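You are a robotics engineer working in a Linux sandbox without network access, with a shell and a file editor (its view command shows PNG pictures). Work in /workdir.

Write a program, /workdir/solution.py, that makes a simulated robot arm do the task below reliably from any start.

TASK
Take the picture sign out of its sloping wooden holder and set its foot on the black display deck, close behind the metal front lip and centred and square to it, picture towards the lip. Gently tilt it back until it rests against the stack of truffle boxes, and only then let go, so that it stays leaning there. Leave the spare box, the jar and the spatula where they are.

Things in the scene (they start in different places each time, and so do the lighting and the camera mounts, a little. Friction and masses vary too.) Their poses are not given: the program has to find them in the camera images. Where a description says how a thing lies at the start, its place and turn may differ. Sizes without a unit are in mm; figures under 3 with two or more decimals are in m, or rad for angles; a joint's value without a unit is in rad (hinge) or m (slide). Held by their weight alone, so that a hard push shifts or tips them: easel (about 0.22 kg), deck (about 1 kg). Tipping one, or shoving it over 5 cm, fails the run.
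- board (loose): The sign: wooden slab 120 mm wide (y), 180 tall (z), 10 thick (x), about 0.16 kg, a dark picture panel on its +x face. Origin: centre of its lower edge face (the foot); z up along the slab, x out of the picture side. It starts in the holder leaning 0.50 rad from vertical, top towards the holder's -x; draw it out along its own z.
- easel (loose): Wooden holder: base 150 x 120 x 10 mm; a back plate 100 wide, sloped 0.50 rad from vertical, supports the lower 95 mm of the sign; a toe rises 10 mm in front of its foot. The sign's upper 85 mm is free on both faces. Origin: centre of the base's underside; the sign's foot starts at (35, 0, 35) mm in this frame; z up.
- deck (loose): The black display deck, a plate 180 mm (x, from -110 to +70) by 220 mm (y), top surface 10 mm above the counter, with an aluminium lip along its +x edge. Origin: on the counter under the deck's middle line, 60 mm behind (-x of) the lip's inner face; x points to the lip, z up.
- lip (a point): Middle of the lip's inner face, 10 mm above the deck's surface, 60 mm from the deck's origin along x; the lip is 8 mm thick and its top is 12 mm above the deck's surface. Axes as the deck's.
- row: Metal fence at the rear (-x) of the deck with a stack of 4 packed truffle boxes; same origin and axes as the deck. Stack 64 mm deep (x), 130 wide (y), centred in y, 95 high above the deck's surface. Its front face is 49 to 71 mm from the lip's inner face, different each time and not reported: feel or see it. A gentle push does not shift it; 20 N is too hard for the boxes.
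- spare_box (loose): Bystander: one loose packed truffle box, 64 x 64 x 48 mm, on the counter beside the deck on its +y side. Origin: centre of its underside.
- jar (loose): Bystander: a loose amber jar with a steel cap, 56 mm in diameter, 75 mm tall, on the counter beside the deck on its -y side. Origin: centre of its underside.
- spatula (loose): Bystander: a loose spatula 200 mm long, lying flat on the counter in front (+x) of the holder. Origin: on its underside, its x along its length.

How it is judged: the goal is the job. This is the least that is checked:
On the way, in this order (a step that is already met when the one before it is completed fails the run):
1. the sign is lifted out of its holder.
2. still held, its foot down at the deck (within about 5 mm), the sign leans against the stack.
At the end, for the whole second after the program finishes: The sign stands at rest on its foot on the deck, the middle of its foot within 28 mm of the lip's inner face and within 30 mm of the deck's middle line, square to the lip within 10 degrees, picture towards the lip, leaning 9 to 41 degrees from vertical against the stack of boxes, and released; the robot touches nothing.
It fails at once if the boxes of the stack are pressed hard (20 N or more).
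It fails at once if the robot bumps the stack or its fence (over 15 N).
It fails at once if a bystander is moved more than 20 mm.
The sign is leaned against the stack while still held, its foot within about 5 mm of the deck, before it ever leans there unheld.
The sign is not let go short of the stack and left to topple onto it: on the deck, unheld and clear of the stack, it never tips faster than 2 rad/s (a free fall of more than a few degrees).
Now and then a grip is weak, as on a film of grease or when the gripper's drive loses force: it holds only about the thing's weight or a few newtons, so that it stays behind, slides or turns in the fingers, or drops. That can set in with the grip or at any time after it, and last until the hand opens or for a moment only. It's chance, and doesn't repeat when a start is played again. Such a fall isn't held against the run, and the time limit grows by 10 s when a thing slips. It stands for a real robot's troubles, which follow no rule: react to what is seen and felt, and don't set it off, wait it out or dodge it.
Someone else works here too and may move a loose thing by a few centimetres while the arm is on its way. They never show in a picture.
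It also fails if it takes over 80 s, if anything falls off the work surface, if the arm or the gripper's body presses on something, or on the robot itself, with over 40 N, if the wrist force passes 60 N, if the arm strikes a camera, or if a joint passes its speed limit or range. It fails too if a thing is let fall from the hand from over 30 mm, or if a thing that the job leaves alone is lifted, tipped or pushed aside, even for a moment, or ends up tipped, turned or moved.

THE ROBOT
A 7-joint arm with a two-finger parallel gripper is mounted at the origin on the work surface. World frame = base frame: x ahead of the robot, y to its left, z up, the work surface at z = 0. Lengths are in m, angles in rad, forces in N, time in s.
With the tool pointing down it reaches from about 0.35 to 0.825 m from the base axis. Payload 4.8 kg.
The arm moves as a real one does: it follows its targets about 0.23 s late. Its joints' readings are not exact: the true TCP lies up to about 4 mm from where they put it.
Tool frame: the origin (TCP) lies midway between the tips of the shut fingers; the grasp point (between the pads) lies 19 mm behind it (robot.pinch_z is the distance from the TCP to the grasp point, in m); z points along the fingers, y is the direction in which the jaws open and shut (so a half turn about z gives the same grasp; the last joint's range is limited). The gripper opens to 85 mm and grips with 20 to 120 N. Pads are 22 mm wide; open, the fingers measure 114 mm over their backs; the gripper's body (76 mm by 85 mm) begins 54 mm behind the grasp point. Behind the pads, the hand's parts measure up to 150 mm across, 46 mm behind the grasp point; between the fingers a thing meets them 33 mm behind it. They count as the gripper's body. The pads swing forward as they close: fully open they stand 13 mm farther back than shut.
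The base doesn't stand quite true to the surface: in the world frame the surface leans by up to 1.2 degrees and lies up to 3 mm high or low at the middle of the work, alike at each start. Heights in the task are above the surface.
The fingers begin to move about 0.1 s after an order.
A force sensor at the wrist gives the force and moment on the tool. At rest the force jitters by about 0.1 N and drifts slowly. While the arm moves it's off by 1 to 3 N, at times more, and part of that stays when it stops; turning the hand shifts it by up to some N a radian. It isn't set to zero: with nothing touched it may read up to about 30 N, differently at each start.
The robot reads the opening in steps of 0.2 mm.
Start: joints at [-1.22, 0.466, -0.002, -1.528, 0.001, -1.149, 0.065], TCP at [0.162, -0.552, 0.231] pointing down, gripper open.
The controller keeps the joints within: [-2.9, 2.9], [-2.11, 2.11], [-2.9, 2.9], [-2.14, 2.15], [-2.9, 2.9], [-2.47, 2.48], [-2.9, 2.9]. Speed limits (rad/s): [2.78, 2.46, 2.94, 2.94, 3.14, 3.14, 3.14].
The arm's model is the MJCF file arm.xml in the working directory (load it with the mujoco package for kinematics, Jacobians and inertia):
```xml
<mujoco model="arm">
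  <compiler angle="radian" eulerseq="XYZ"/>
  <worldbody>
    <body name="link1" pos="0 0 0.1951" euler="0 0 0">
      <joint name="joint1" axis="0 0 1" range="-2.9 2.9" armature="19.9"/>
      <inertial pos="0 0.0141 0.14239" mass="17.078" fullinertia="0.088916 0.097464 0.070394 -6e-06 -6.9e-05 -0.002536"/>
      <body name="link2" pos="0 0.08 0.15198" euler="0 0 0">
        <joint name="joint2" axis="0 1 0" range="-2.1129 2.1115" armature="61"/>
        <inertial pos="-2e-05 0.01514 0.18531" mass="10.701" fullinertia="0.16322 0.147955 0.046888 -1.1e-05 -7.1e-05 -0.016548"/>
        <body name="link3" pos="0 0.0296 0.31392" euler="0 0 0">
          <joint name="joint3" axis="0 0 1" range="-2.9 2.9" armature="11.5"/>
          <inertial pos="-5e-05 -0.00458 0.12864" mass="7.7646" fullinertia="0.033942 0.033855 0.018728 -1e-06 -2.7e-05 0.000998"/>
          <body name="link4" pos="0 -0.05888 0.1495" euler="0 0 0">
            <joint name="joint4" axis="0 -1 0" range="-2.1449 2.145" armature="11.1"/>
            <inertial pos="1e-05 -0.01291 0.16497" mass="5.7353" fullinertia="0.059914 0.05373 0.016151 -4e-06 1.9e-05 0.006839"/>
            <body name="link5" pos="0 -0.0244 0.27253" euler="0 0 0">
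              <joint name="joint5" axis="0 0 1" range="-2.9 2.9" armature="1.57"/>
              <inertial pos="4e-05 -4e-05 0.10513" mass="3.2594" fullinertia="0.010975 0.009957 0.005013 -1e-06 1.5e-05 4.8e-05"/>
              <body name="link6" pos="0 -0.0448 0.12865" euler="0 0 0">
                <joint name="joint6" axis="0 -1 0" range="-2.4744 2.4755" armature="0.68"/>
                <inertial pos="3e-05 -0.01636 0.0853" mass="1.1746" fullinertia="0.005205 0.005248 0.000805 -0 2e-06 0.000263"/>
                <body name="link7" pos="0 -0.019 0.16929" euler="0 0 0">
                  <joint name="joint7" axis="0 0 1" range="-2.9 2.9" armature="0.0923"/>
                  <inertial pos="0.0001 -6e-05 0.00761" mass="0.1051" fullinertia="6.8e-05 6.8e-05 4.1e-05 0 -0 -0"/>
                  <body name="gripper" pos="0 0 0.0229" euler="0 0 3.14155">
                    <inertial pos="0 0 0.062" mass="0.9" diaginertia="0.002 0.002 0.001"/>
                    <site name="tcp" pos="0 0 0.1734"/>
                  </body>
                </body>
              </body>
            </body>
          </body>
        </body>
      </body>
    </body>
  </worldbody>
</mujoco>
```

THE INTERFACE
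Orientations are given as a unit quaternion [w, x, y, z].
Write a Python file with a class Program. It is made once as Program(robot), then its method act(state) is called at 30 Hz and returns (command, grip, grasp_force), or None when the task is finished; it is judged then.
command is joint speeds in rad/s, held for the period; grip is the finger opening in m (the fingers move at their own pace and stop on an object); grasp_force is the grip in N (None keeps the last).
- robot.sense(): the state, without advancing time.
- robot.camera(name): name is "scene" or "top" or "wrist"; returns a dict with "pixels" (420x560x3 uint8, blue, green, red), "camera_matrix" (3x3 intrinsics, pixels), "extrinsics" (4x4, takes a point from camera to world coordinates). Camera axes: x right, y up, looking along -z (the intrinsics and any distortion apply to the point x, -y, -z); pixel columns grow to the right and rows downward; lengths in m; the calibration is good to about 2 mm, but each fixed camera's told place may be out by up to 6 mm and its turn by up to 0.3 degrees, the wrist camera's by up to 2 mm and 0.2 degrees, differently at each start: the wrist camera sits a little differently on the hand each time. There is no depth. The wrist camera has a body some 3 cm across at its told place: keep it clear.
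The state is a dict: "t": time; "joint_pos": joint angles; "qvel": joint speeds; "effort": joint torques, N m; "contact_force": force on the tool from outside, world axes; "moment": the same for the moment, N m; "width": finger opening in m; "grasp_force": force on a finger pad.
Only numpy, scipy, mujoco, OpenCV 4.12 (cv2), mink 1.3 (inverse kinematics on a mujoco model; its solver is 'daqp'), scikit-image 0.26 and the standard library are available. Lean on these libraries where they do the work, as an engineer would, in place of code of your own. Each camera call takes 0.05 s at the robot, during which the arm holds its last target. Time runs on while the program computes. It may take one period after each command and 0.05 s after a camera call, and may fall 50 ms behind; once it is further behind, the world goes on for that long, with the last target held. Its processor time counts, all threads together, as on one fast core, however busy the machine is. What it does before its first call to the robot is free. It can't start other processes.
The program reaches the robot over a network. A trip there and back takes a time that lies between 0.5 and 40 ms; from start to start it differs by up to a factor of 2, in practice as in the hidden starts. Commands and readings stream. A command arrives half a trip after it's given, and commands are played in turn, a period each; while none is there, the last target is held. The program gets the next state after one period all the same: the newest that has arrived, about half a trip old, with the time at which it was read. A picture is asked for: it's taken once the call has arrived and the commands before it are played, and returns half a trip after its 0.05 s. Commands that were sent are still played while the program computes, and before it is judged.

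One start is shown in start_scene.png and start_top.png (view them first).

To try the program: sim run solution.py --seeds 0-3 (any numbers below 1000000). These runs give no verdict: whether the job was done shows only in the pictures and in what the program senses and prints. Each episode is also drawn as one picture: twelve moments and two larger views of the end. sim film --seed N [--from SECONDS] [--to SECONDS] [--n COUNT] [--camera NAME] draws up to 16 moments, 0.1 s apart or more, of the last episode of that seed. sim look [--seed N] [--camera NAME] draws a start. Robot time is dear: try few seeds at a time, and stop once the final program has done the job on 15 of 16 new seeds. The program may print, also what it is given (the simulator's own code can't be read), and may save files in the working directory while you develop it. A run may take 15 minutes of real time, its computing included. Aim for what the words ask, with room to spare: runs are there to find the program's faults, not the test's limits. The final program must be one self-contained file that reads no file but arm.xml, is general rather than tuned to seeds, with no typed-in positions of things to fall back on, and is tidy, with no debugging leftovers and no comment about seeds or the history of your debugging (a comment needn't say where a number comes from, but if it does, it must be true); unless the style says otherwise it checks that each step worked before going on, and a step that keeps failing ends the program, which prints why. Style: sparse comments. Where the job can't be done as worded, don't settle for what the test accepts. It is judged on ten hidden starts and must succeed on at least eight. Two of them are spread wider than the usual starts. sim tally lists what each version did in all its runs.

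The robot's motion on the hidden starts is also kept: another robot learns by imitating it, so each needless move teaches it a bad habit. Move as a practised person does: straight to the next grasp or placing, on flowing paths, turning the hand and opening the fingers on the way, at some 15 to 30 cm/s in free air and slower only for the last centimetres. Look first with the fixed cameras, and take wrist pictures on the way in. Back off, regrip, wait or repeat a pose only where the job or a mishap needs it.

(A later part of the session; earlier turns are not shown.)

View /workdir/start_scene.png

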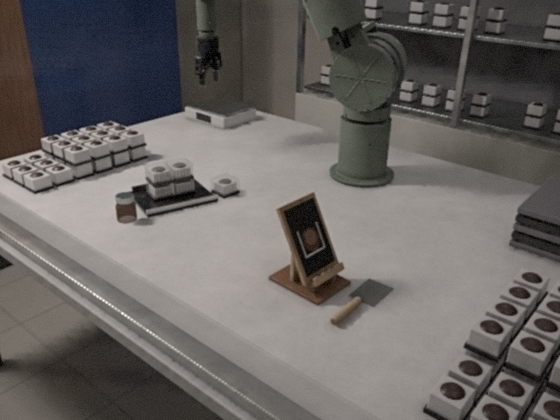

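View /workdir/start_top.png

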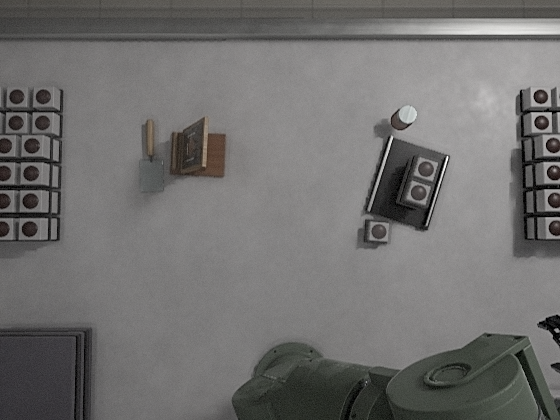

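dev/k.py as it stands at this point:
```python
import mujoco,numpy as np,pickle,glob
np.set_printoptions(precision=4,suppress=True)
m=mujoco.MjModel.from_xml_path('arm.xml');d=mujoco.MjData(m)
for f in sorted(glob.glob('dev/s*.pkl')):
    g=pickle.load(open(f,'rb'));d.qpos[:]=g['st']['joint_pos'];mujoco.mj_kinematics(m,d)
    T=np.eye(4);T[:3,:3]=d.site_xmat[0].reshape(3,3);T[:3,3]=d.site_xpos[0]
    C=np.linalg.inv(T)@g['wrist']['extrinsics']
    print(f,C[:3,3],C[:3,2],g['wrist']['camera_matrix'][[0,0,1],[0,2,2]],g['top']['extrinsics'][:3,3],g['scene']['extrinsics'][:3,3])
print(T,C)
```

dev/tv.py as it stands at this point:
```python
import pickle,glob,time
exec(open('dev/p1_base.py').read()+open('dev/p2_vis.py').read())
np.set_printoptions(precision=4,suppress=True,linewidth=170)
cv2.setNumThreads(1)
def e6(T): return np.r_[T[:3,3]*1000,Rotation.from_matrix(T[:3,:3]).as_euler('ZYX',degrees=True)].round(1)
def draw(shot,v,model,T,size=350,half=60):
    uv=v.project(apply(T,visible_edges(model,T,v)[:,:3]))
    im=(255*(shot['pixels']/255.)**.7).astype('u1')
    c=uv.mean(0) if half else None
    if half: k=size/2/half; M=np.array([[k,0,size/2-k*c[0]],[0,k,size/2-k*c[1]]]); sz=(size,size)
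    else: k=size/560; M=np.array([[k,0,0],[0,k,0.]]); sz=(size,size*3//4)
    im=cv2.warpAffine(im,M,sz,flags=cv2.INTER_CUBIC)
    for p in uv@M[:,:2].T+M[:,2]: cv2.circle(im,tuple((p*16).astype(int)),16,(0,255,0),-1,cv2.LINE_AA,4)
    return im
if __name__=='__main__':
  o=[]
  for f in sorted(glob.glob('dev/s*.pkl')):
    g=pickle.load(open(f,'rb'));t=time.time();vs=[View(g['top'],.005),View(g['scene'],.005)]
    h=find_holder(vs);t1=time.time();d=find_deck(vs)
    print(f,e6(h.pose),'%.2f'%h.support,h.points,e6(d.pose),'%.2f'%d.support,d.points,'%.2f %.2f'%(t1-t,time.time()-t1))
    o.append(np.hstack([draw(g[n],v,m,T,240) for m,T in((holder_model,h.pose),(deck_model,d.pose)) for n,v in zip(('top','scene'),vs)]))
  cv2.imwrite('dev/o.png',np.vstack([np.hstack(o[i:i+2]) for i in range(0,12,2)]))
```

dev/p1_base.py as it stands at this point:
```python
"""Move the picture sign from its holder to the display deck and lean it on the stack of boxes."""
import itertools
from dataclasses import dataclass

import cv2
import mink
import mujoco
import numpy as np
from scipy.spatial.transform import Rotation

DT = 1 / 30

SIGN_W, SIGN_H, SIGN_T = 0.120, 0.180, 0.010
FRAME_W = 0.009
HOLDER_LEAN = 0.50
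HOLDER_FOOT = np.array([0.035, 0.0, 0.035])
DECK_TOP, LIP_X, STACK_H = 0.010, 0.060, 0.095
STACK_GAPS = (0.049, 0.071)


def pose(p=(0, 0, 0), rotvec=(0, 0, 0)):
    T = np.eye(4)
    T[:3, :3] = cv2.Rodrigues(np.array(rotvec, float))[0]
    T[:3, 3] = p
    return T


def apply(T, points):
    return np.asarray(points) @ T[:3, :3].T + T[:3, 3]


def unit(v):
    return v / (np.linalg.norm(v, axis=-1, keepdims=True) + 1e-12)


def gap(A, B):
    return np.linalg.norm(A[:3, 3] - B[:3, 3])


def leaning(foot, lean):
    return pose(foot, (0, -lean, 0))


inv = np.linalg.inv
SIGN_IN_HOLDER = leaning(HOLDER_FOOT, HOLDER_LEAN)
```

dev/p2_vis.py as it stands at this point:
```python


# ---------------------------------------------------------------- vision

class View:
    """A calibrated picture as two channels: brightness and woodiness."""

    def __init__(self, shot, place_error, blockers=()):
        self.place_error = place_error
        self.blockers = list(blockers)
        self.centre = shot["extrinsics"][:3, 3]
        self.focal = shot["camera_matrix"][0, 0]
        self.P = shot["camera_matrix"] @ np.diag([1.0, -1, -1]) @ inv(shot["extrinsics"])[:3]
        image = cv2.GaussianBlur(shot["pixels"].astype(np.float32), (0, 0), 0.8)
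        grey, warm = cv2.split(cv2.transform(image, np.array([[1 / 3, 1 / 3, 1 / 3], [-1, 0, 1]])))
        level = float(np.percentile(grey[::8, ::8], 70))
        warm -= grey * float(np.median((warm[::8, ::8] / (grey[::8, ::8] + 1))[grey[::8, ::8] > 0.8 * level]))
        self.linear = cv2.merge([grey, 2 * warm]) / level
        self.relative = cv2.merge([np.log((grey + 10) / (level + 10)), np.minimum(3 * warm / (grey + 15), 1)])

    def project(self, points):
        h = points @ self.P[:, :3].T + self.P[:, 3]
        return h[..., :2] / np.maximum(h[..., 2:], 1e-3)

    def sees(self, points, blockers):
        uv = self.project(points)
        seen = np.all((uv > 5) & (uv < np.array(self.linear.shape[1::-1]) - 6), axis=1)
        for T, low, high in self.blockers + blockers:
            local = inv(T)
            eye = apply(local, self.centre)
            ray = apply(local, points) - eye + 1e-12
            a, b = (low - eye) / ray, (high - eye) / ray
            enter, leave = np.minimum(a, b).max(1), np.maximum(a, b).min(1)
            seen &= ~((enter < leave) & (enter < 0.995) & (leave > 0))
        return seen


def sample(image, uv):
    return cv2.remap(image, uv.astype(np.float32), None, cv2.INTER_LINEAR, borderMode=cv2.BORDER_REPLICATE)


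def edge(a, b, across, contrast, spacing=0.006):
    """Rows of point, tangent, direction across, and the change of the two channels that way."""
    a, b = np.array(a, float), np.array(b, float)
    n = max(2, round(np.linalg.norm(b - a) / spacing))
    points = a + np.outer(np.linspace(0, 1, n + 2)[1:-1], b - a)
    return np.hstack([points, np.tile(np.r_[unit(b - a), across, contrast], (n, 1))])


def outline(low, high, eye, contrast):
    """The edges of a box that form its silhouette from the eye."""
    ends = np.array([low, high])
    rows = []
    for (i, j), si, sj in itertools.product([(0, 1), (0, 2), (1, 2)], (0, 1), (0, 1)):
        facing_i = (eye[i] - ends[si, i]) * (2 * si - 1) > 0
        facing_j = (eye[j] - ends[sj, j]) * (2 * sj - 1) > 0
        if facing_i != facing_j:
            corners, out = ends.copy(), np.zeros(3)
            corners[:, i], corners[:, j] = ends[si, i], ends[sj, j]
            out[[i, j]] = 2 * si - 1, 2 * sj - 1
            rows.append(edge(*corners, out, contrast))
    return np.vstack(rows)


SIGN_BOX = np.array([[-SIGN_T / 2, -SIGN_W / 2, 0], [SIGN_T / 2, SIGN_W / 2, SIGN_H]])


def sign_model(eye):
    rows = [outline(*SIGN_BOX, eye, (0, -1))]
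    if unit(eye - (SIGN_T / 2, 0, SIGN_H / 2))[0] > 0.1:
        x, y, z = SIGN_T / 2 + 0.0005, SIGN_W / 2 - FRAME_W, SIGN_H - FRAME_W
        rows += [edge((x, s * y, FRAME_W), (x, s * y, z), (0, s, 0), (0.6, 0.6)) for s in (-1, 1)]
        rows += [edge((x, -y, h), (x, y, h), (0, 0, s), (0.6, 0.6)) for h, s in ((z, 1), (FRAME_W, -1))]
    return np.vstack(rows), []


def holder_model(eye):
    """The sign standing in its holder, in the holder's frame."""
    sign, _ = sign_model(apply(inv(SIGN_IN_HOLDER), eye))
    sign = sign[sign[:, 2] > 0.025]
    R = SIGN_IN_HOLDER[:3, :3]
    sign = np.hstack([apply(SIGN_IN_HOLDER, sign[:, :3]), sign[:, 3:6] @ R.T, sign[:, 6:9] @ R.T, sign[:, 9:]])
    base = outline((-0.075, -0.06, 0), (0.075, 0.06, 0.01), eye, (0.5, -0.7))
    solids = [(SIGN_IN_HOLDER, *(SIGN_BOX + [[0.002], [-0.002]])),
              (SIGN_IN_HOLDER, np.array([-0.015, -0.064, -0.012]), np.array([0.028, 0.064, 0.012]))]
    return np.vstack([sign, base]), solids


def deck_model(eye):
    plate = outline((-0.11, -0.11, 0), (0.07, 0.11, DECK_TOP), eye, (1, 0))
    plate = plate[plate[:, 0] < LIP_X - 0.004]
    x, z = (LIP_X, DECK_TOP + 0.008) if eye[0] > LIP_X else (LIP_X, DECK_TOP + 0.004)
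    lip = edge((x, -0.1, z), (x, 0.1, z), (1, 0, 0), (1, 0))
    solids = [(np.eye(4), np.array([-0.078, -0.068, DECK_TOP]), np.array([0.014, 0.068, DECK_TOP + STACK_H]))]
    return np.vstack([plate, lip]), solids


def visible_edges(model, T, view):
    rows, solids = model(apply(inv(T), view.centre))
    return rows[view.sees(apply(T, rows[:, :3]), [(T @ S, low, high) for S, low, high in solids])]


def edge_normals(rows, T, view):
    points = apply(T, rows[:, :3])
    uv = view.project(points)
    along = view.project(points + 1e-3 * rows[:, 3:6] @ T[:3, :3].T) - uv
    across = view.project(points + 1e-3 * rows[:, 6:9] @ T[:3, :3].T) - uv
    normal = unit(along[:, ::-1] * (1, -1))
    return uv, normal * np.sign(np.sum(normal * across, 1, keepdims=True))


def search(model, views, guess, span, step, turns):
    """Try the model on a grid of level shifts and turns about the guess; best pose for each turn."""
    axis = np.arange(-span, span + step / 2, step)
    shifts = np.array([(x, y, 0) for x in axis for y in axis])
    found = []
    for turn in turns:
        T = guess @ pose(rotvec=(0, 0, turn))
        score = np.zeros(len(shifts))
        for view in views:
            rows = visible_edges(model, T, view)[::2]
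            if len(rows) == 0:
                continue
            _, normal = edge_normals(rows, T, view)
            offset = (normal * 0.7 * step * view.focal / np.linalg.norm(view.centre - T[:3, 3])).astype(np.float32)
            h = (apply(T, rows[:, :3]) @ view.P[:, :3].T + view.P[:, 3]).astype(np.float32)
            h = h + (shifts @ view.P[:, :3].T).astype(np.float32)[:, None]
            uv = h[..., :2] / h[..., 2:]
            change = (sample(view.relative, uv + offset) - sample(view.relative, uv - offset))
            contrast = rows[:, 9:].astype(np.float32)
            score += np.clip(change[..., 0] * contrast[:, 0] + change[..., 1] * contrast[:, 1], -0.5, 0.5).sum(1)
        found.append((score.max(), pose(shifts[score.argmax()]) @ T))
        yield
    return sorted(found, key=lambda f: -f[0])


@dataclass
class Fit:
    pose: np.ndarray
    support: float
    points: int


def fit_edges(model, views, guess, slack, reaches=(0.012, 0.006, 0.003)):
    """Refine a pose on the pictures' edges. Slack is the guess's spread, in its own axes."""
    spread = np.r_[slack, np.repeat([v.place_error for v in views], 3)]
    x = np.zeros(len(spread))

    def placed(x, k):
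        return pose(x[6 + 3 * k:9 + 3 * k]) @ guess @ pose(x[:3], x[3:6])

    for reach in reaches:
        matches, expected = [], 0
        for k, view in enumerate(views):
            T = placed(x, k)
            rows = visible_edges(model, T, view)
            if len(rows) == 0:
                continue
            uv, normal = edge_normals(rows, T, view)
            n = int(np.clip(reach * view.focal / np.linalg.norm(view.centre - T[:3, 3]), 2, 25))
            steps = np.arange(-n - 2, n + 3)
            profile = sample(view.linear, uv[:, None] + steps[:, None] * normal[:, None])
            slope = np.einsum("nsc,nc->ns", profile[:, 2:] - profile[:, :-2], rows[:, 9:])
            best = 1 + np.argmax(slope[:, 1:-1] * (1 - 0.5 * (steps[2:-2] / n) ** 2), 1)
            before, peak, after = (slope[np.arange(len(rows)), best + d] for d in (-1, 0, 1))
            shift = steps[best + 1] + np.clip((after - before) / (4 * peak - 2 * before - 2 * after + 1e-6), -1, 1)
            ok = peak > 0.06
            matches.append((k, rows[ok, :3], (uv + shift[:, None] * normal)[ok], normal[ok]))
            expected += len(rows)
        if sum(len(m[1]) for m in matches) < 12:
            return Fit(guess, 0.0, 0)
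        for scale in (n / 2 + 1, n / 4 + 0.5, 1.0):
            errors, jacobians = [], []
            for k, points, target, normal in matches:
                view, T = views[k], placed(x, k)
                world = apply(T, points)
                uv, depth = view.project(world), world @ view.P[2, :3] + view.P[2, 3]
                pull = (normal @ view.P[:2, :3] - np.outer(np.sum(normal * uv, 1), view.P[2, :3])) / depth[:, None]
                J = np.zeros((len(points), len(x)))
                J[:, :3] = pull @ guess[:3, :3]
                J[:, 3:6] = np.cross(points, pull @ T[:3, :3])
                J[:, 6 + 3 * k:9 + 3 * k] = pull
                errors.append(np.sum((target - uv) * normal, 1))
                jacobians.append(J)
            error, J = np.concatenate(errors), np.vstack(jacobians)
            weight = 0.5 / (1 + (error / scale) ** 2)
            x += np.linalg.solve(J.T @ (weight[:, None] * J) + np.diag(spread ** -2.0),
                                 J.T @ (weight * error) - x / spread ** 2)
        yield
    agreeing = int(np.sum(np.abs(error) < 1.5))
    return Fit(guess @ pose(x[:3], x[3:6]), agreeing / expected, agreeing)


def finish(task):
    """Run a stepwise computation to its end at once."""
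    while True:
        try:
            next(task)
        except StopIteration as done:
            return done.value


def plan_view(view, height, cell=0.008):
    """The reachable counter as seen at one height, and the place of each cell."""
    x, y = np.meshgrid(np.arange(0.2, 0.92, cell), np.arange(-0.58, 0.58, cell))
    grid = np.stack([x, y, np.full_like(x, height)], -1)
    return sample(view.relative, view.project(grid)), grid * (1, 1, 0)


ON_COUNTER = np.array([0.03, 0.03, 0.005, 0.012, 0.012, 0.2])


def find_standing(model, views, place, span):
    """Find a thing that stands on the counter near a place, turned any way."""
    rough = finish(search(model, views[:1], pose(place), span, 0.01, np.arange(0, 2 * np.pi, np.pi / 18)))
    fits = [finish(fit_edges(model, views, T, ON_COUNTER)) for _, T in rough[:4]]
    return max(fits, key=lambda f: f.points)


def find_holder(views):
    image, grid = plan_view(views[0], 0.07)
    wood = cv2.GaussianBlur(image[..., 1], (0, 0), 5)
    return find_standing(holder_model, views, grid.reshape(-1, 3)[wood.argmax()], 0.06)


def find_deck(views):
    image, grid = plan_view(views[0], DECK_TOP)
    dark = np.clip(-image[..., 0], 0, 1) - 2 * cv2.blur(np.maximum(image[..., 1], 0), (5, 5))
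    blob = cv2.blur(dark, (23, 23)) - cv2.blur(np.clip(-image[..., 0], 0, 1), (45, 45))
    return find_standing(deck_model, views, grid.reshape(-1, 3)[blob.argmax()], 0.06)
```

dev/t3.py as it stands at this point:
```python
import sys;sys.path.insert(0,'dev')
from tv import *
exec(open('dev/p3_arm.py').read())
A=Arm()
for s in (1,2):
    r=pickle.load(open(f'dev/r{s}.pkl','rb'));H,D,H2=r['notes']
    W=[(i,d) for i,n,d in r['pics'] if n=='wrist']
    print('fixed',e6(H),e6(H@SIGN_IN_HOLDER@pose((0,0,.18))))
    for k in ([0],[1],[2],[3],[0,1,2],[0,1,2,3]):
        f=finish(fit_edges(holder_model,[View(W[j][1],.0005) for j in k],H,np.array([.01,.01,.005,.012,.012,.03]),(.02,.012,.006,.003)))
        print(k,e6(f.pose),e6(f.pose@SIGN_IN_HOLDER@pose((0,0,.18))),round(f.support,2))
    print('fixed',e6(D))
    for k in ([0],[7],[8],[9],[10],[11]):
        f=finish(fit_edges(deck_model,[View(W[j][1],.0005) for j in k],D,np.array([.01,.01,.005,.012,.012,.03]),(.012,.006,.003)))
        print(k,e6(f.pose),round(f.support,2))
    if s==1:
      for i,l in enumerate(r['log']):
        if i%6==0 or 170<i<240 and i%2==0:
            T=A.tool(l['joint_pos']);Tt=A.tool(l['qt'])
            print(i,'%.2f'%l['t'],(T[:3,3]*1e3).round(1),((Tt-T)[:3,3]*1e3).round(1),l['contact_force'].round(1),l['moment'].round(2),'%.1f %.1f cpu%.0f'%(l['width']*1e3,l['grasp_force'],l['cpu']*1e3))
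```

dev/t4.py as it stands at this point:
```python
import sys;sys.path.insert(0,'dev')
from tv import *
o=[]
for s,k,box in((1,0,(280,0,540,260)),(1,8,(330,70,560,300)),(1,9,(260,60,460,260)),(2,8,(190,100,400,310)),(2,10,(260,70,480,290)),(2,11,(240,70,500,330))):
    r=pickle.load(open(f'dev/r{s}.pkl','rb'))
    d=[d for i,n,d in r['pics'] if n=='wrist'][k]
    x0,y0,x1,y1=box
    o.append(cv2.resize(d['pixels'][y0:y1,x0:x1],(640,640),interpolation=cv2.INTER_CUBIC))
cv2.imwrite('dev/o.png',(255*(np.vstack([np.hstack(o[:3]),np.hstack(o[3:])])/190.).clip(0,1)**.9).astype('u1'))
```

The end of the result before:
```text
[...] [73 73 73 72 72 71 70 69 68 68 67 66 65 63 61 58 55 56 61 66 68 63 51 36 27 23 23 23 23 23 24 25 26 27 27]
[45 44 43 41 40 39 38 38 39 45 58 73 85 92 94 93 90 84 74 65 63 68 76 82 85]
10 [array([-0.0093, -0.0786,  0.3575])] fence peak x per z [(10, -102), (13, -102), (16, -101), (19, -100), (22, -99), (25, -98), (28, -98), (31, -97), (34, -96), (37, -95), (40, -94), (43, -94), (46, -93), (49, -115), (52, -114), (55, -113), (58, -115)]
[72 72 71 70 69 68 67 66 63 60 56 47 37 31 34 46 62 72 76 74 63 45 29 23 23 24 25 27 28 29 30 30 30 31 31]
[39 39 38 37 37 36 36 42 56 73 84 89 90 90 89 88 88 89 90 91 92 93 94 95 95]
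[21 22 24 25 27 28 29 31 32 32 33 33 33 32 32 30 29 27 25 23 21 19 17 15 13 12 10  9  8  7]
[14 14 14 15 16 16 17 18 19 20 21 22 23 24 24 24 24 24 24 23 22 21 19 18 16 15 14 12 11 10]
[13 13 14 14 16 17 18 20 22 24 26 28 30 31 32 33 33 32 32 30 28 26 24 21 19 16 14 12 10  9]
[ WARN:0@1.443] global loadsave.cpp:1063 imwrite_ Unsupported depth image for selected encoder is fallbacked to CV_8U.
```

```bash
cd /workdir; mkdir -p dev/looks; time for s in $(seq 100 159); do f=$(sim look --seed $s --camera top | sed 's/picture: //'); mv $f dev/looks/$s.png; done
cat > dev/t6.py <<'E'
import sys;sys.path.insert(0,'dev')
from tv import *
G=[pickle.load(open(f,'rb'))['top'] for f in glob.glob('dev/s*.pkl')]
E=pose(np.mean([g['extrinsics'][:3,3] for g in G],0));E[:3,:3]=Rotation.from_matrix([g['extrinsics'][:3,:3] for g in G]).mean().as_matrix()
R=[]
for f in sorted(glob.glob('dev/looks/*.png')):
    v=[View(dict(pixels=cv2.imread(f),extrinsics=E,camera_matrix=G[0]['camera_matrix']),.005)]
    h=find_holder(v);d=find_deck(v);D=d.pose
    if D[1,0]<0:D=D@pose((-.04,0,0),(0,0,np.pi))
    R.append(np.r_[e6(h.pose)[[0,1,3]],h.support,e6(D)[[0,1,3]],d.support])
R=np.array(R);print(R[np.argsort(R[:,1])].round(2));np.save('dev/starts.npy',R)
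E
python dev/t6.py
```

```text
[[ 449.7  -352.6    80.4     0.99  502.3    98.7    92.5     1.  ]
 [ 520.3  -344.6   104.8     1.    420.4   124.     93.8     1.  ]
 [ 577.1  -334.9   105.6     1.    595.8   352.     96.2     1.  ]
 [ 538.4  -318.7   104.7     0.99  501.8    80.8    95.      1.  ]
 [ 634.   -304.     67.4     0.89  626.7   146.7    72.3     1.  ]
 [ 484.6  -297.4    90.2     1.    432.5   316.5    79.5     1.  ]
 [ 581.7  -294.9    87.7     0.96  596.6   219.9    85.9     1.  ]
 [ 576.5  -267.5    98.4     0.98  481.2   147.5   102.3     0.99]
 [ 677.9  -266.5    75.4     0.9   564.9   186.9    81.9     1.  ]
 [ 503.6  -246.6    95.1     0.98  548.    101.9    80.1     0.95]
 [ 588.   -229.6    82.      0.92  559.4    91.     93.3     1.  ]
 [ 470.5  -220.5    99.2     0.99  502.    221.5    91.7     0.95]
 [ 492.1  -220.3    76.1     0.91  516.5   298.7    66.5     0.98]
 [ 699.6  -218.9    72.6     0.86  626.4   195.2    93.8     1.  ]
 [ 499.3  -214.4    73.7     0.94  423.1   337.1    68.      1.  ]
 [ 530.5  -214.2    69.4     0.89  425.1   279.9    78.8     0.95]
 [ 483.8  -212.6   100.4     1.    543.2   287.4    73.6     1.  ]
 [ 661.6  -212.5   104.1     0.92  527.8   282.7    69.4     0.99]
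 [ 617.4  -211.7    87.3     0.93  518.1   272.1   106.5     1.  ]
 [ 579.2  -206.3   102.4     0.98  597.5   267.9    75.3     1.  ]
 [ 420.2  -196.     81.4     1.    526.4   236.     81.      0.97]
 [ 453.5  -193.9    81.9     1.    499.6   141.4    71.2     1.  ]
 [ 513.1  -181.6   100.2     1.    559.7   233.3    78.8     0.98]
 [ 458.1  -169.6   100.4     1.    536.8   173.     90.      1.  ]
 [ 494.2  -163.1   103.3     1.    418.4   332.    106.4     1.  ]
 [ 577.9  -157.1    88.6     0.9   658.    182.6    71.9     1.  ]
 [ 530.1  -153.6    73.3     0.88  457.9   187.2    90.7     0.99]
 [ 495.7  -147.9    88.2     0.98  621.1   312.    100.1     1.  ]
 [ 577.2  -146.7    82.9     0.94  487.9   239.7    90.5     1.  ]
 [ 554.4  -145.1    70.6     0.97  500.2   254.3    76.2     0.99]
 [ 514.   -141.2    75.3     0.92  513.1   191.7    75.7     0.96]
 [ 519.6  -118.9    89.2     0.97  451.3   380.3   106.4     0.98]
 [ 665.9   -88.     98.3     0.91  546.2   309.5    75.3     0.95]
 [ 696.1   -81.3    74.1     0.98  623.6   243.7   105.      0.98]
 [ 592.2    58.6    86.3     0.97  625.2  -267.1    93.1     0.95]
 [ 481.2    75.7    82.1     0.99  514.5  -223.9    89.1     1.  ]
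 [ 434.9    81.4    85.8     0.92  521.6  -300.9    81.9     1.  ]
 [ 452.4    97.6    92.9     0.92  504.1  -236.1   101.3     1.  ]
 [ 572.1   101.8   100.3     0.97  595.3  -137.8    92.      1.  ]
 [ 655.1   130.2    76.6     0.82  614.2  -296.4    94.7     0.98]
 [ 651.7   154.5    75.8     0.87  708.8  -175.3    86.6     1.  ]
 [ 673.    157.9   106.5     1.    579.2   -87.3    90.3     1.  ]
 [ 601.2   163.6   100.3     0.81  550.6  -146.     82.6     1.  ]
 [ 664.6   183.2    81.2     0.81  614.8  -273.4    89.2     1.  ]
 [ 468.4   186.2   105.4     0.83  567.7  -252.6   103.3     1.  ]
 [ 512.9   194.3    97.6     0.83  554.4  -321.8    70.7     0.98]
 [ 496.1   197.     90.1     0.91  639.4  -217.7    96.7     1.  ]
 [ 560.6   235.3    77.2     0.93  528.1   -91.2    73.8     0.99]
 [ 462.9   250.7    84.6     0.89  392.8  -334.1    99.9     0.97]
 [ 560.2   254.5   100.9     0.82  518.8  -366.9    71.1     1.  ]
 [ 606.3   272.8    95.      0.78  542.8  -136.8    86.7     1.  ]
 [ 530.4   280.2    77.5     0.97  603.1  -123.4   105.2     1.  ]
 [ 397.5   280.9    82.1     0.92  501.2  -250.    103.3     1.  ]
 [ 618.8   288.6   105.6     0.84  608.2  -344.8    76.6     1.  ]
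 [ 574.4   302.3    95.4     0.76  461.7  -297.     89.3     0.82]
 [ 617.    311.     93.8     0.81  516.9  -206.8    98.2     1.  ]
 [ 507.4   327.2   103.1     0.76  595.2  -364.2    78.5     0.95]
 [ 478.2   352.7    78.2     0.92  582.2  -368.8    73.6     1.  ]
 [ 506.8   362.8    85.7     0.97  631.3  -284.8    78.4     1.  ]
 [ 550.9   383.3    95.4     0.89  445.5  -110.6    73.9     1.  ]]

real	1m31.014s
user	0m1.862s
sys	0m0.401s
```

```bash
cd /workdir; python - <<'E'
import re
p='dev/p1_base.py';s=open(p).read()
s=s.replace("FRAME_W = 0.009","FRAME_W = 0.010")
open(p,'w').write(s)
p='dev/p2_vis.py';s=open(p).read()
s=s.replace("n = max(2, round","n = max(5, round")
a=s.index("def sign_model");b=s.index("def holder_model")
s=s[:a]+'''def sign_model(eye):
    rows = [outline(*SIGN_BOX, eye, (0, -1))]
    if eye[0] > SIGN_T:
        # At a grazing angle the panel shines, so only its lack of colour sets it off from the frame.
        contrast = (0.6, 0.6) if unit(eye - (0, 0, SIGN_H / 2))[0] > 0.2 else (0, 1)
        x, y, z = SIGN_T / 2 + 0.0005, SIGN_W / 2 - FRAME_W, SIGN_H - FRAME_W
        rows += [edge((x, s * y, FRAME_W), (x, s * y, z), (0, s, 0), contrast) for s in (-1, 1)]
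        rows += [edge((x, -y, h), (x, y, h), (0, 0, s), contrast) for h, s in ((z, 1), (FRAME_W, -1))]
    return np.vstack(rows), []


'''+s[b:]
a=s.index("    x, z = (LIP_X");b=s.index("    solids = [(np.eye(4)")
s=s[:a]+'''    up = unit((eye - (LIP_X, 0, 0.018)) * (1, 0, 1))
    across = np.cross((0, 1, 0), up)
    rim = (LIP_X + 0.004, 0, 0.018) - 0.0045 * across
    rows = [plate, edge(rim - (0, 0.1, 0), rim + (0, 0.1, 0), across, (1, 0))]
    for side in (-1, 1):
        rim = FENCE_TOP + side * 0.003 * across
        rows.append(edge(rim - (0, 0.095, 0), rim + (0, 0.095, 0), side * across, (-1, 0)))
'''+s[b:]
s=s.replace("np.vstack([plate, lip])","np.vstack(rows)")
s=s.replace("def deck_model","FENCE_TOP = np.array([-0.098, 0, 0.027])\n\n\ndef deck_model")
s=s.replace("""            n = int(np.clip(reach * view.focal / np.linalg.norm(view.centre - T[:3, 3]), 2, 25))
""","""            ranges = np.linalg.norm(apply(T, rows[:, :3]) - view.centre, axis=1)
            radius = np.clip(reach * view.focal / ranges, 2, 30)[:, None]
            n = int(np.ceil(radius.max()))
""").replace("(1 - 0.5 * (steps[2:-2] / n) ** 2), 1)","np.maximum(0, 1 - 0.5 * (steps[2:-2] / radius) ** 2), 1)")
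s=s.replace("for scale in (n / 2 + 1, n / 4 + 0.5, 1.0):","for scale in (n / 2 + 1, n / 4 + 0.5, n / 8 + 0.5, 1.0):")
s=s.replace("""    fits = [finish(fit_edges(model, views, T, ON_COUNTER)) for _, T in rough[:4]]
    return max(fits, key=lambda f: f.points)
""","""    return max((finish(fit_edges(model, views, T, ON_COUNTER)) for _, T in rough[:3]), key=lambda f: f.points)
""")
s=s.replace("""    return find_standing(deck_model, views, grid.reshape(-1, 3)[blob.argmax()], 0.06)
""","""    deck = find_standing(deck_model, views, grid.reshape(-1, 3)[blob.argmax()], 0.06)
    reverse = finish(fit_edges(deck_model, views, deck.pose @ pose((-0.04, 0, 0), (0, 0, np.pi)), ON_COUNTER))
    print('   ',deck.points,reverse.points,round(deck.support,2),round(reverse.support,2))
    return max(deck, reverse, key=lambda f: f.support)
""")
open(p,'w').write(s)
E
OMP_NUM_THREADS=1 python dev/tv.py
```

```text
    279 207 0.91 0.77
dev/s0.pkl [702.6 -62.    3.4  95.    0.3  -0.4] 0.94 399 [590.8 308.3   3.8  66.3   0.2  -0.3] 0.91 279 0.10 0.08
    263 253 0.73 0.93
dev/s1.pkl [549.1 215.6  -1.8  82.2  -0.1  -0.6] 0.92 400 [ 543.7 -156.3   -5.1  103.9    1.4   -0.7] 0.93 253 0.10 0.07
    263 264 0.89 0.76
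dev/s10.pkl [ 488.3 -228.6   -0.2   99.2    0.4   -0.2] 0.96 396 [519.8 104.9  -1.   71.6   0.5  -0.6] 0.89 263 0.08 0.07
    270 257 0.89 0.78
dev/s11.pkl [ 423.4 -107.2    0.8   71.1   -0.1   -0.5] 1.00 409 [383.3 311.1  -0.1  67.1   0.2  -0.1] 0.89 270 0.09 0.07
    281 237 0.78 0.88
dev/s12.pkl [540.9 355.8  -2.6  69.8  -0.6  -0.5] 0.93 407 [ 451.  -175.2   -2.2   72.9    1.1   -1.6] 0.88 237 0.09 0.07
    278 273 0.91 0.78
dev/s2.pkl [ 549.9 -146.9   -1.5   67.9    0.1   -0.4] 0.95 393 [488.5 207.9  -1.4  69.4   0.3  -1. ] 0.91 278 0.09 0.07
    241 223 0.68 0.89
dev/s3.pkl [475.6 256.7   0.9  71.8   0.3  -0.4] 0.97 420 [ 533.4 -262.     0.    89.1    1.5   -1. ] 0.89 223 0.09 0.07
    283 285 0.93 0.88
dev/s4.pkl [ 550.9 -123.5    0.9   72.7    0.    -0.6] 0.92 379 [531.5 223.8  -0.5  68.9   0.2  -0.4] 0.93 283 0.09 0.08
    282 213 0.92 0.72
dev/s6.pkl [ 514.2 -121.5    1.2   79.     0.3   -0.4] 0.96 393 [483.  266.5  -0.4  81.    0.4  -0.4] 0.92 282 0.09 0.07
    232 267 0.65 0.89
dev/s7.pkl [543.7 359.3  -1.1  98.5   0.   -0.4] 0.93 417 [ 511.5 -184.6   -0.1   75.2    1.6   -1.1] 0.89 267 0.10 0.07
    305 218 0.98 0.66
dev/s8.pkl [ 566.3 -259.8    0.4   80.6    0.2   -0.6] 0.90 374 [505.6 292.   -2.5  97.4  -0.   -0.5] 0.98 305 0.10 0.08
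    281 273 0.8 0.91
dev/s9.pkl [643.  213.7  -0.9 102.8   0.4  -0.5] 0.91 406 [ 569.  -104.9   -1.5   97.     1.6   -0.7] 0.91 273 0.10 0.07
```

```bash
cd /workdir; python - <<'E'
p='dev/p2_vis.py';s=open(p).read()
a=s.index("def deck_model");b=s.index("def visible_edges")
s=s[:a]+'''def deck_model(eye):
    def rim(centre, radius, side, contrast):
        across = side * np.cross((0, 1, 0), unit((eye - centre) * (1, 0, 1)))
        middle = centre + radius * across
        return edge(middle - (0, 0.095, 0), middle + (0, 0.095, 0), across, contrast)

    rear_hidden = unit((eye - FENCE_TOP) * (1, 0, 1))[0] > 0.25
    plate = outline((-0.11, -0.11, 0), (0.07, 0.11, DECK_TOP), eye, (1, 0))
    rows = [plate[(plate[:, 0] < LIP_X - 0.004) & (plate[:, 0] > (-0.1 if rear_hidden else -1))],
            rim(LIP_TOP, 0.0045, -1, (-1, 0)), rim(FENCE_TOP, 0.003, 1, (-1, 0))]
    if not rear_hidden:
        rows.append(rim(FENCE_TOP, 0.003, -1, (-1, 0)))
    stack = (np.eye(4), np.array([-0.078, -0.068, DECK_TOP]), np.array([0.014, 0.068, DECK_TOP + STACK_H]))
    return np.vstack(rows), [stack]


def stack_model(eye):
    """The stack, its front face at x = 0: its outline and the two truffles on top."""
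    box = outline((-0.064, -0.065, DECK_TOP), (0, 0.065, DECK_TOP + STACK_H), eye, (-1, 0))
    turn = np.linspace(0, 2 * np.pi, 24, endpoint=False)
    out = np.stack([np.cos(turn), np.sin(turn), 0 * turn], 1)
    rings = [np.hstack([(-0.032, y, 0.085) + 0.022 * out, np.cross((0, 0, 1), out), out, np.tile((1, -0.5), (24, 1))])
             for y in (-0.033, 0.033)]
    return np.vstack([box[box[:, 0] > -0.001], *rings]), []


'''+s[b:]
s=s.replace("FENCE_TOP = np","LIP_TOP = np.array([LIP_X + 0.004, 0, 0.018])\nFENCE_TOP = np")
s=s.replace("""    print('   ',deck.points,reverse.points,round(deck.support,2),round(reverse.support,2))
    return max(deck, reverse, key=lambda f: f.support)
""","""    # Lip and fence look much alike: a near tie goes to the reading that turns the sign less.
    return max(deck, reverse, key=lambda f: f.support + 0.05 * f.pose[:3, 0] @ facing)


def measure_stack_gap(view, deck):
    gaps = np.arange(STACK_GAPS[0] - 0.002, STACK_GAPS[1] + 0.0025, 0.0005)
    middle = deck @ pose((LIP_X - gaps.mean(), 0, 0))
    rows = visible_edges(stack_model, middle, view)
    if len(rows) < 15:
        return None
    _, normal = edge_normals(rows, middle, view)
    uv = view.project(apply(middle, rows[:, :3]) + np.outer(gaps.mean() - gaps, deck[:3, 0])[:, None])
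    change = sample(view.relative, uv + 1.5 * normal) - sample(view.relative, uv - 1.5 * normal)
    return gaps[np.clip(np.sum(change * rows[:, 9:], 2), -0.3, 0.3).sum(1).argmax()]
""").replace("def find_deck(views):","def find_deck(views, facing):")
open(p,'w').write(s)
E
sed -i 's/d=find_deck(vs)/d=find_deck(vs,h.pose[:3,0])/' dev/tv.py
cat > dev/t7.py <<'E'
import sys;sys.path.insert(0,'dev')
from tv import *
MOUNT=None
exec(open('dev/p3_arm.py').read());A=Arm()
g=pickle.load(open('dev/s1.pkl','rb'));MOUNT=inv(A.tool(g['st']['joint_pos']))@g['wrist']['extrinsics']
def hand(tool,w):
    b=[(tool,np.array([-.022,-.075,-.16]),np.array([.022,.075,-.036]))]
    for s in(-1,1):
        y=sorted([s*(w/2),s*(w/2+.02)]);b.append((tool,np.array([-.013,y[0],-.05]),np.array([.013,y[1],.002])))
    return b
G=np.array([[0,-1,0,0],[-1,0,0,0],[0,0,-1,0.138],[0,0,0,1.]])
o=[]
for s in (1,2):
    r=pickle.load(open(f'dev/r{s}.pkl','rb'));H,D,H2=r['notes'];W=[d for i,n,d in r['pics'] if n=='wrist']
    for k in range(5,12):
        tool=W[k]['extrinsics']@inv(MOUNT);v=View(W[k],1e-5,hand(tool,.0095))
        f=finish(fit_edges(sign_model,[v],tool@inv(G),np.array([.002,.01,.01,.05,.005,.005])))
        print(k,e6(G@inv(tool)@f.pose),round(f.support,2),f.points,end=' ')
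        if k in(6,10): o.append(draw(W[k],v,sign_model,f.pose,640,130))
        v.blockers.append((f.pose,*(SIGN_BOX+[[-.002],[.002]])))
        if k>6:
            d=finish(fit_edges(deck_model,[v],D,np.array([.01,.01,.005,.006,.006,.03])));gp=measure_stack_gap(v,d.pose)
            print(e6(d.pose),round(d.support,2),d.points,gp,end='')
            if k==9: o.append(draw(W[k],v,lambda e:(np.vstack([deck_model(e)[0],stack_model(e-(LIP_X-gp,0,0))[0]+np.r_[LIP_X-gp,np.zeros(10)]]),[]),d.pose,640,110))
        print()
cv2.imwrite('dev/o.png',np.vstack([np.hstack(o[:3]),np.hstack(o[3:])]))
E
OMP_NUM_THREADS=1 python dev/tv.py; python dev/t7.py
```

View /workdir/dev/o.png

```text
dev/s0.pkl [702.6 -62.    3.4  95.    0.3  -0.4] 0.94 399 [592.6 308.9   4.5  66.3   0.1  -0.1] 0.93 261 0.11 0.07
dev/s1.pkl [549.1 215.6  -1.8  82.2  -0.1  -0.6] 0.92 400 [ 544.3 -155.8   -4.8  103.8    1.2   -0.8] 0.95 163 0.10 0.08
dev/s10.pkl [ 488.3 -228.6   -0.2   99.2    0.4   -0.2] 0.96 396 [520.5 105.1  -0.8  71.7   0.4  -0.5] 0.93 252 0.10 0.08
dev/s11.pkl [ 423.4 -107.2    0.8   71.1   -0.1   -0.5] 1.00 409 [384.1 312.2   0.2  67.1   0.    0.2] 0.89 248 0.10 0.08
dev/s12.pkl [540.9 355.8  -2.6  69.8  -0.6  -0.5] 0.93 407 [ 452.  -174.8   -1.8   73.     1.    -1.5] 0.93 229 0.10 0.08
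dev/s2.pkl [ 549.9 -146.9   -1.5   67.9    0.1   -0.4] 0.95 393 [489.1 207.8  -2.   69.5   0.4  -1.2] 0.94 264 0.10 0.08
dev/s3.pkl [475.6 256.7   0.9  71.8   0.3  -0.4] 0.97 420 [ 533.9 -261.5   -0.6   89.1    1.1   -1.1] 0.95 166 0.10 0.07
dev/s4.pkl [ 550.9 -123.5    0.9   72.7    0.    -0.6] 0.92 379 [531.9 223.9  -0.5  69.   -0.   -0.3] 0.94 264 0.09 0.07
dev/s6.pkl [ 514.2 -121.5    1.2   79.     0.3   -0.4] 0.96 393 [483.6 266.8  -0.3  81.1   0.2  -0.4] 0.94 262 0.09 0.08
dev/s7.pkl [543.7 359.3  -1.1  98.5   0.   -0.4] 0.93 417 [ 511.8 -184.3    0.    75.2    1.4   -1. ] 0.94 260 0.10 0.07
dev/s8.pkl [ 566.3 -259.8    0.4   80.6    0.2   -0.6] 0.90 374 [506.4 292.1  -2.2  97.3   0.2  -0.5] 0.99 270 0.10 0.07
dev/s9.pkl [643.  213.7  -0.9 102.8   0.4  -0.5] 0.91 406 [ 569.5 -104.7   -1.4   97.     1.6   -0.7] 0.96 261 0.09 0.07
5 [ 1.9 -0.2  1.7  0.1 -0.2  0.1] 0.13 15 
6 [ 2.2 -3.  -2.4 -0.  -0.3 -1.1] 0.26 28 
7 [ 3.   0.9  2.9  0.1 -0.2 -2.1] 0.69 72 [ 543.9 -159.9   -4.9  104.1    0.6   -0.7] 0.98 54 0.07300000000000002
8 [ 2.8  1.   1.6  0.1 -0.2 -2.2] 0.7 72 [ 540.3 -157.7    2.1  103.7    0.7   -0.7] 1.0 64 0.07300000000000002
9 [ 2.5  0.6  2.7  0.1 -0.  -2.4] 0.56 58 [ 539.7 -157.3    3.7  103.9    0.7   -0.6] 0.99 108 0.07100000000000002
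10 [ 2.   1.   3.2  0.1  0.1 -2.2] 0.73 74 [ 542.3 -155.7    3.1  102.8    0.6   -0.8] 0.89 54 0.07200000000000002
11 [ 2.3  0.7  3.6  0.1  0.1 -2.3] 0.71 73 [ 542.5 -155.3    3.5  102.3    0.6   -0.8] 0.67 38 0.07100000000000002
5 [-2.7 -0.5 -3.9  0.1  0.4  2.7] 0.41 46 
6 [ 1.7 -6.6 23.   0.2  0.6  2.2] 0.34 38 
7 [ 1.9  2.4  5.4 -0.1 -0.3 -3.3] 0.75 76 [483.  209.1   0.4  68.8   0.2  -1.1] 1.0 51 0.05500000000000001
8 [ 0.6  2.7  7.2  0.1  0.2 -3.1] 0.68 69 [481.5 207.3   1.9  69.3   0.3  -1. ] 1.0 127 0.05850000000000001
9 [ 1.1  2.5  5.6  0.1 -0.1 -3.2] 0.7 71 [479.9 205.7   0.8  69.5   0.3  -1. ] 1.0 109 0.05800000000000001
10 [ 1.1  2.   6.3  0.1 -0.1 -3.4] 0.73 74 [480.7 206.    0.2  69.5   0.2  -1.1] 1.0 37 0.05850000000000001
11 [ 0.6  2.6  7.   0.1  0.1 -3.1] 0.68 69 [481.  206.3   1.2  69.3   0.2  -1.1] 1.0 56 0.05850000000000001
```

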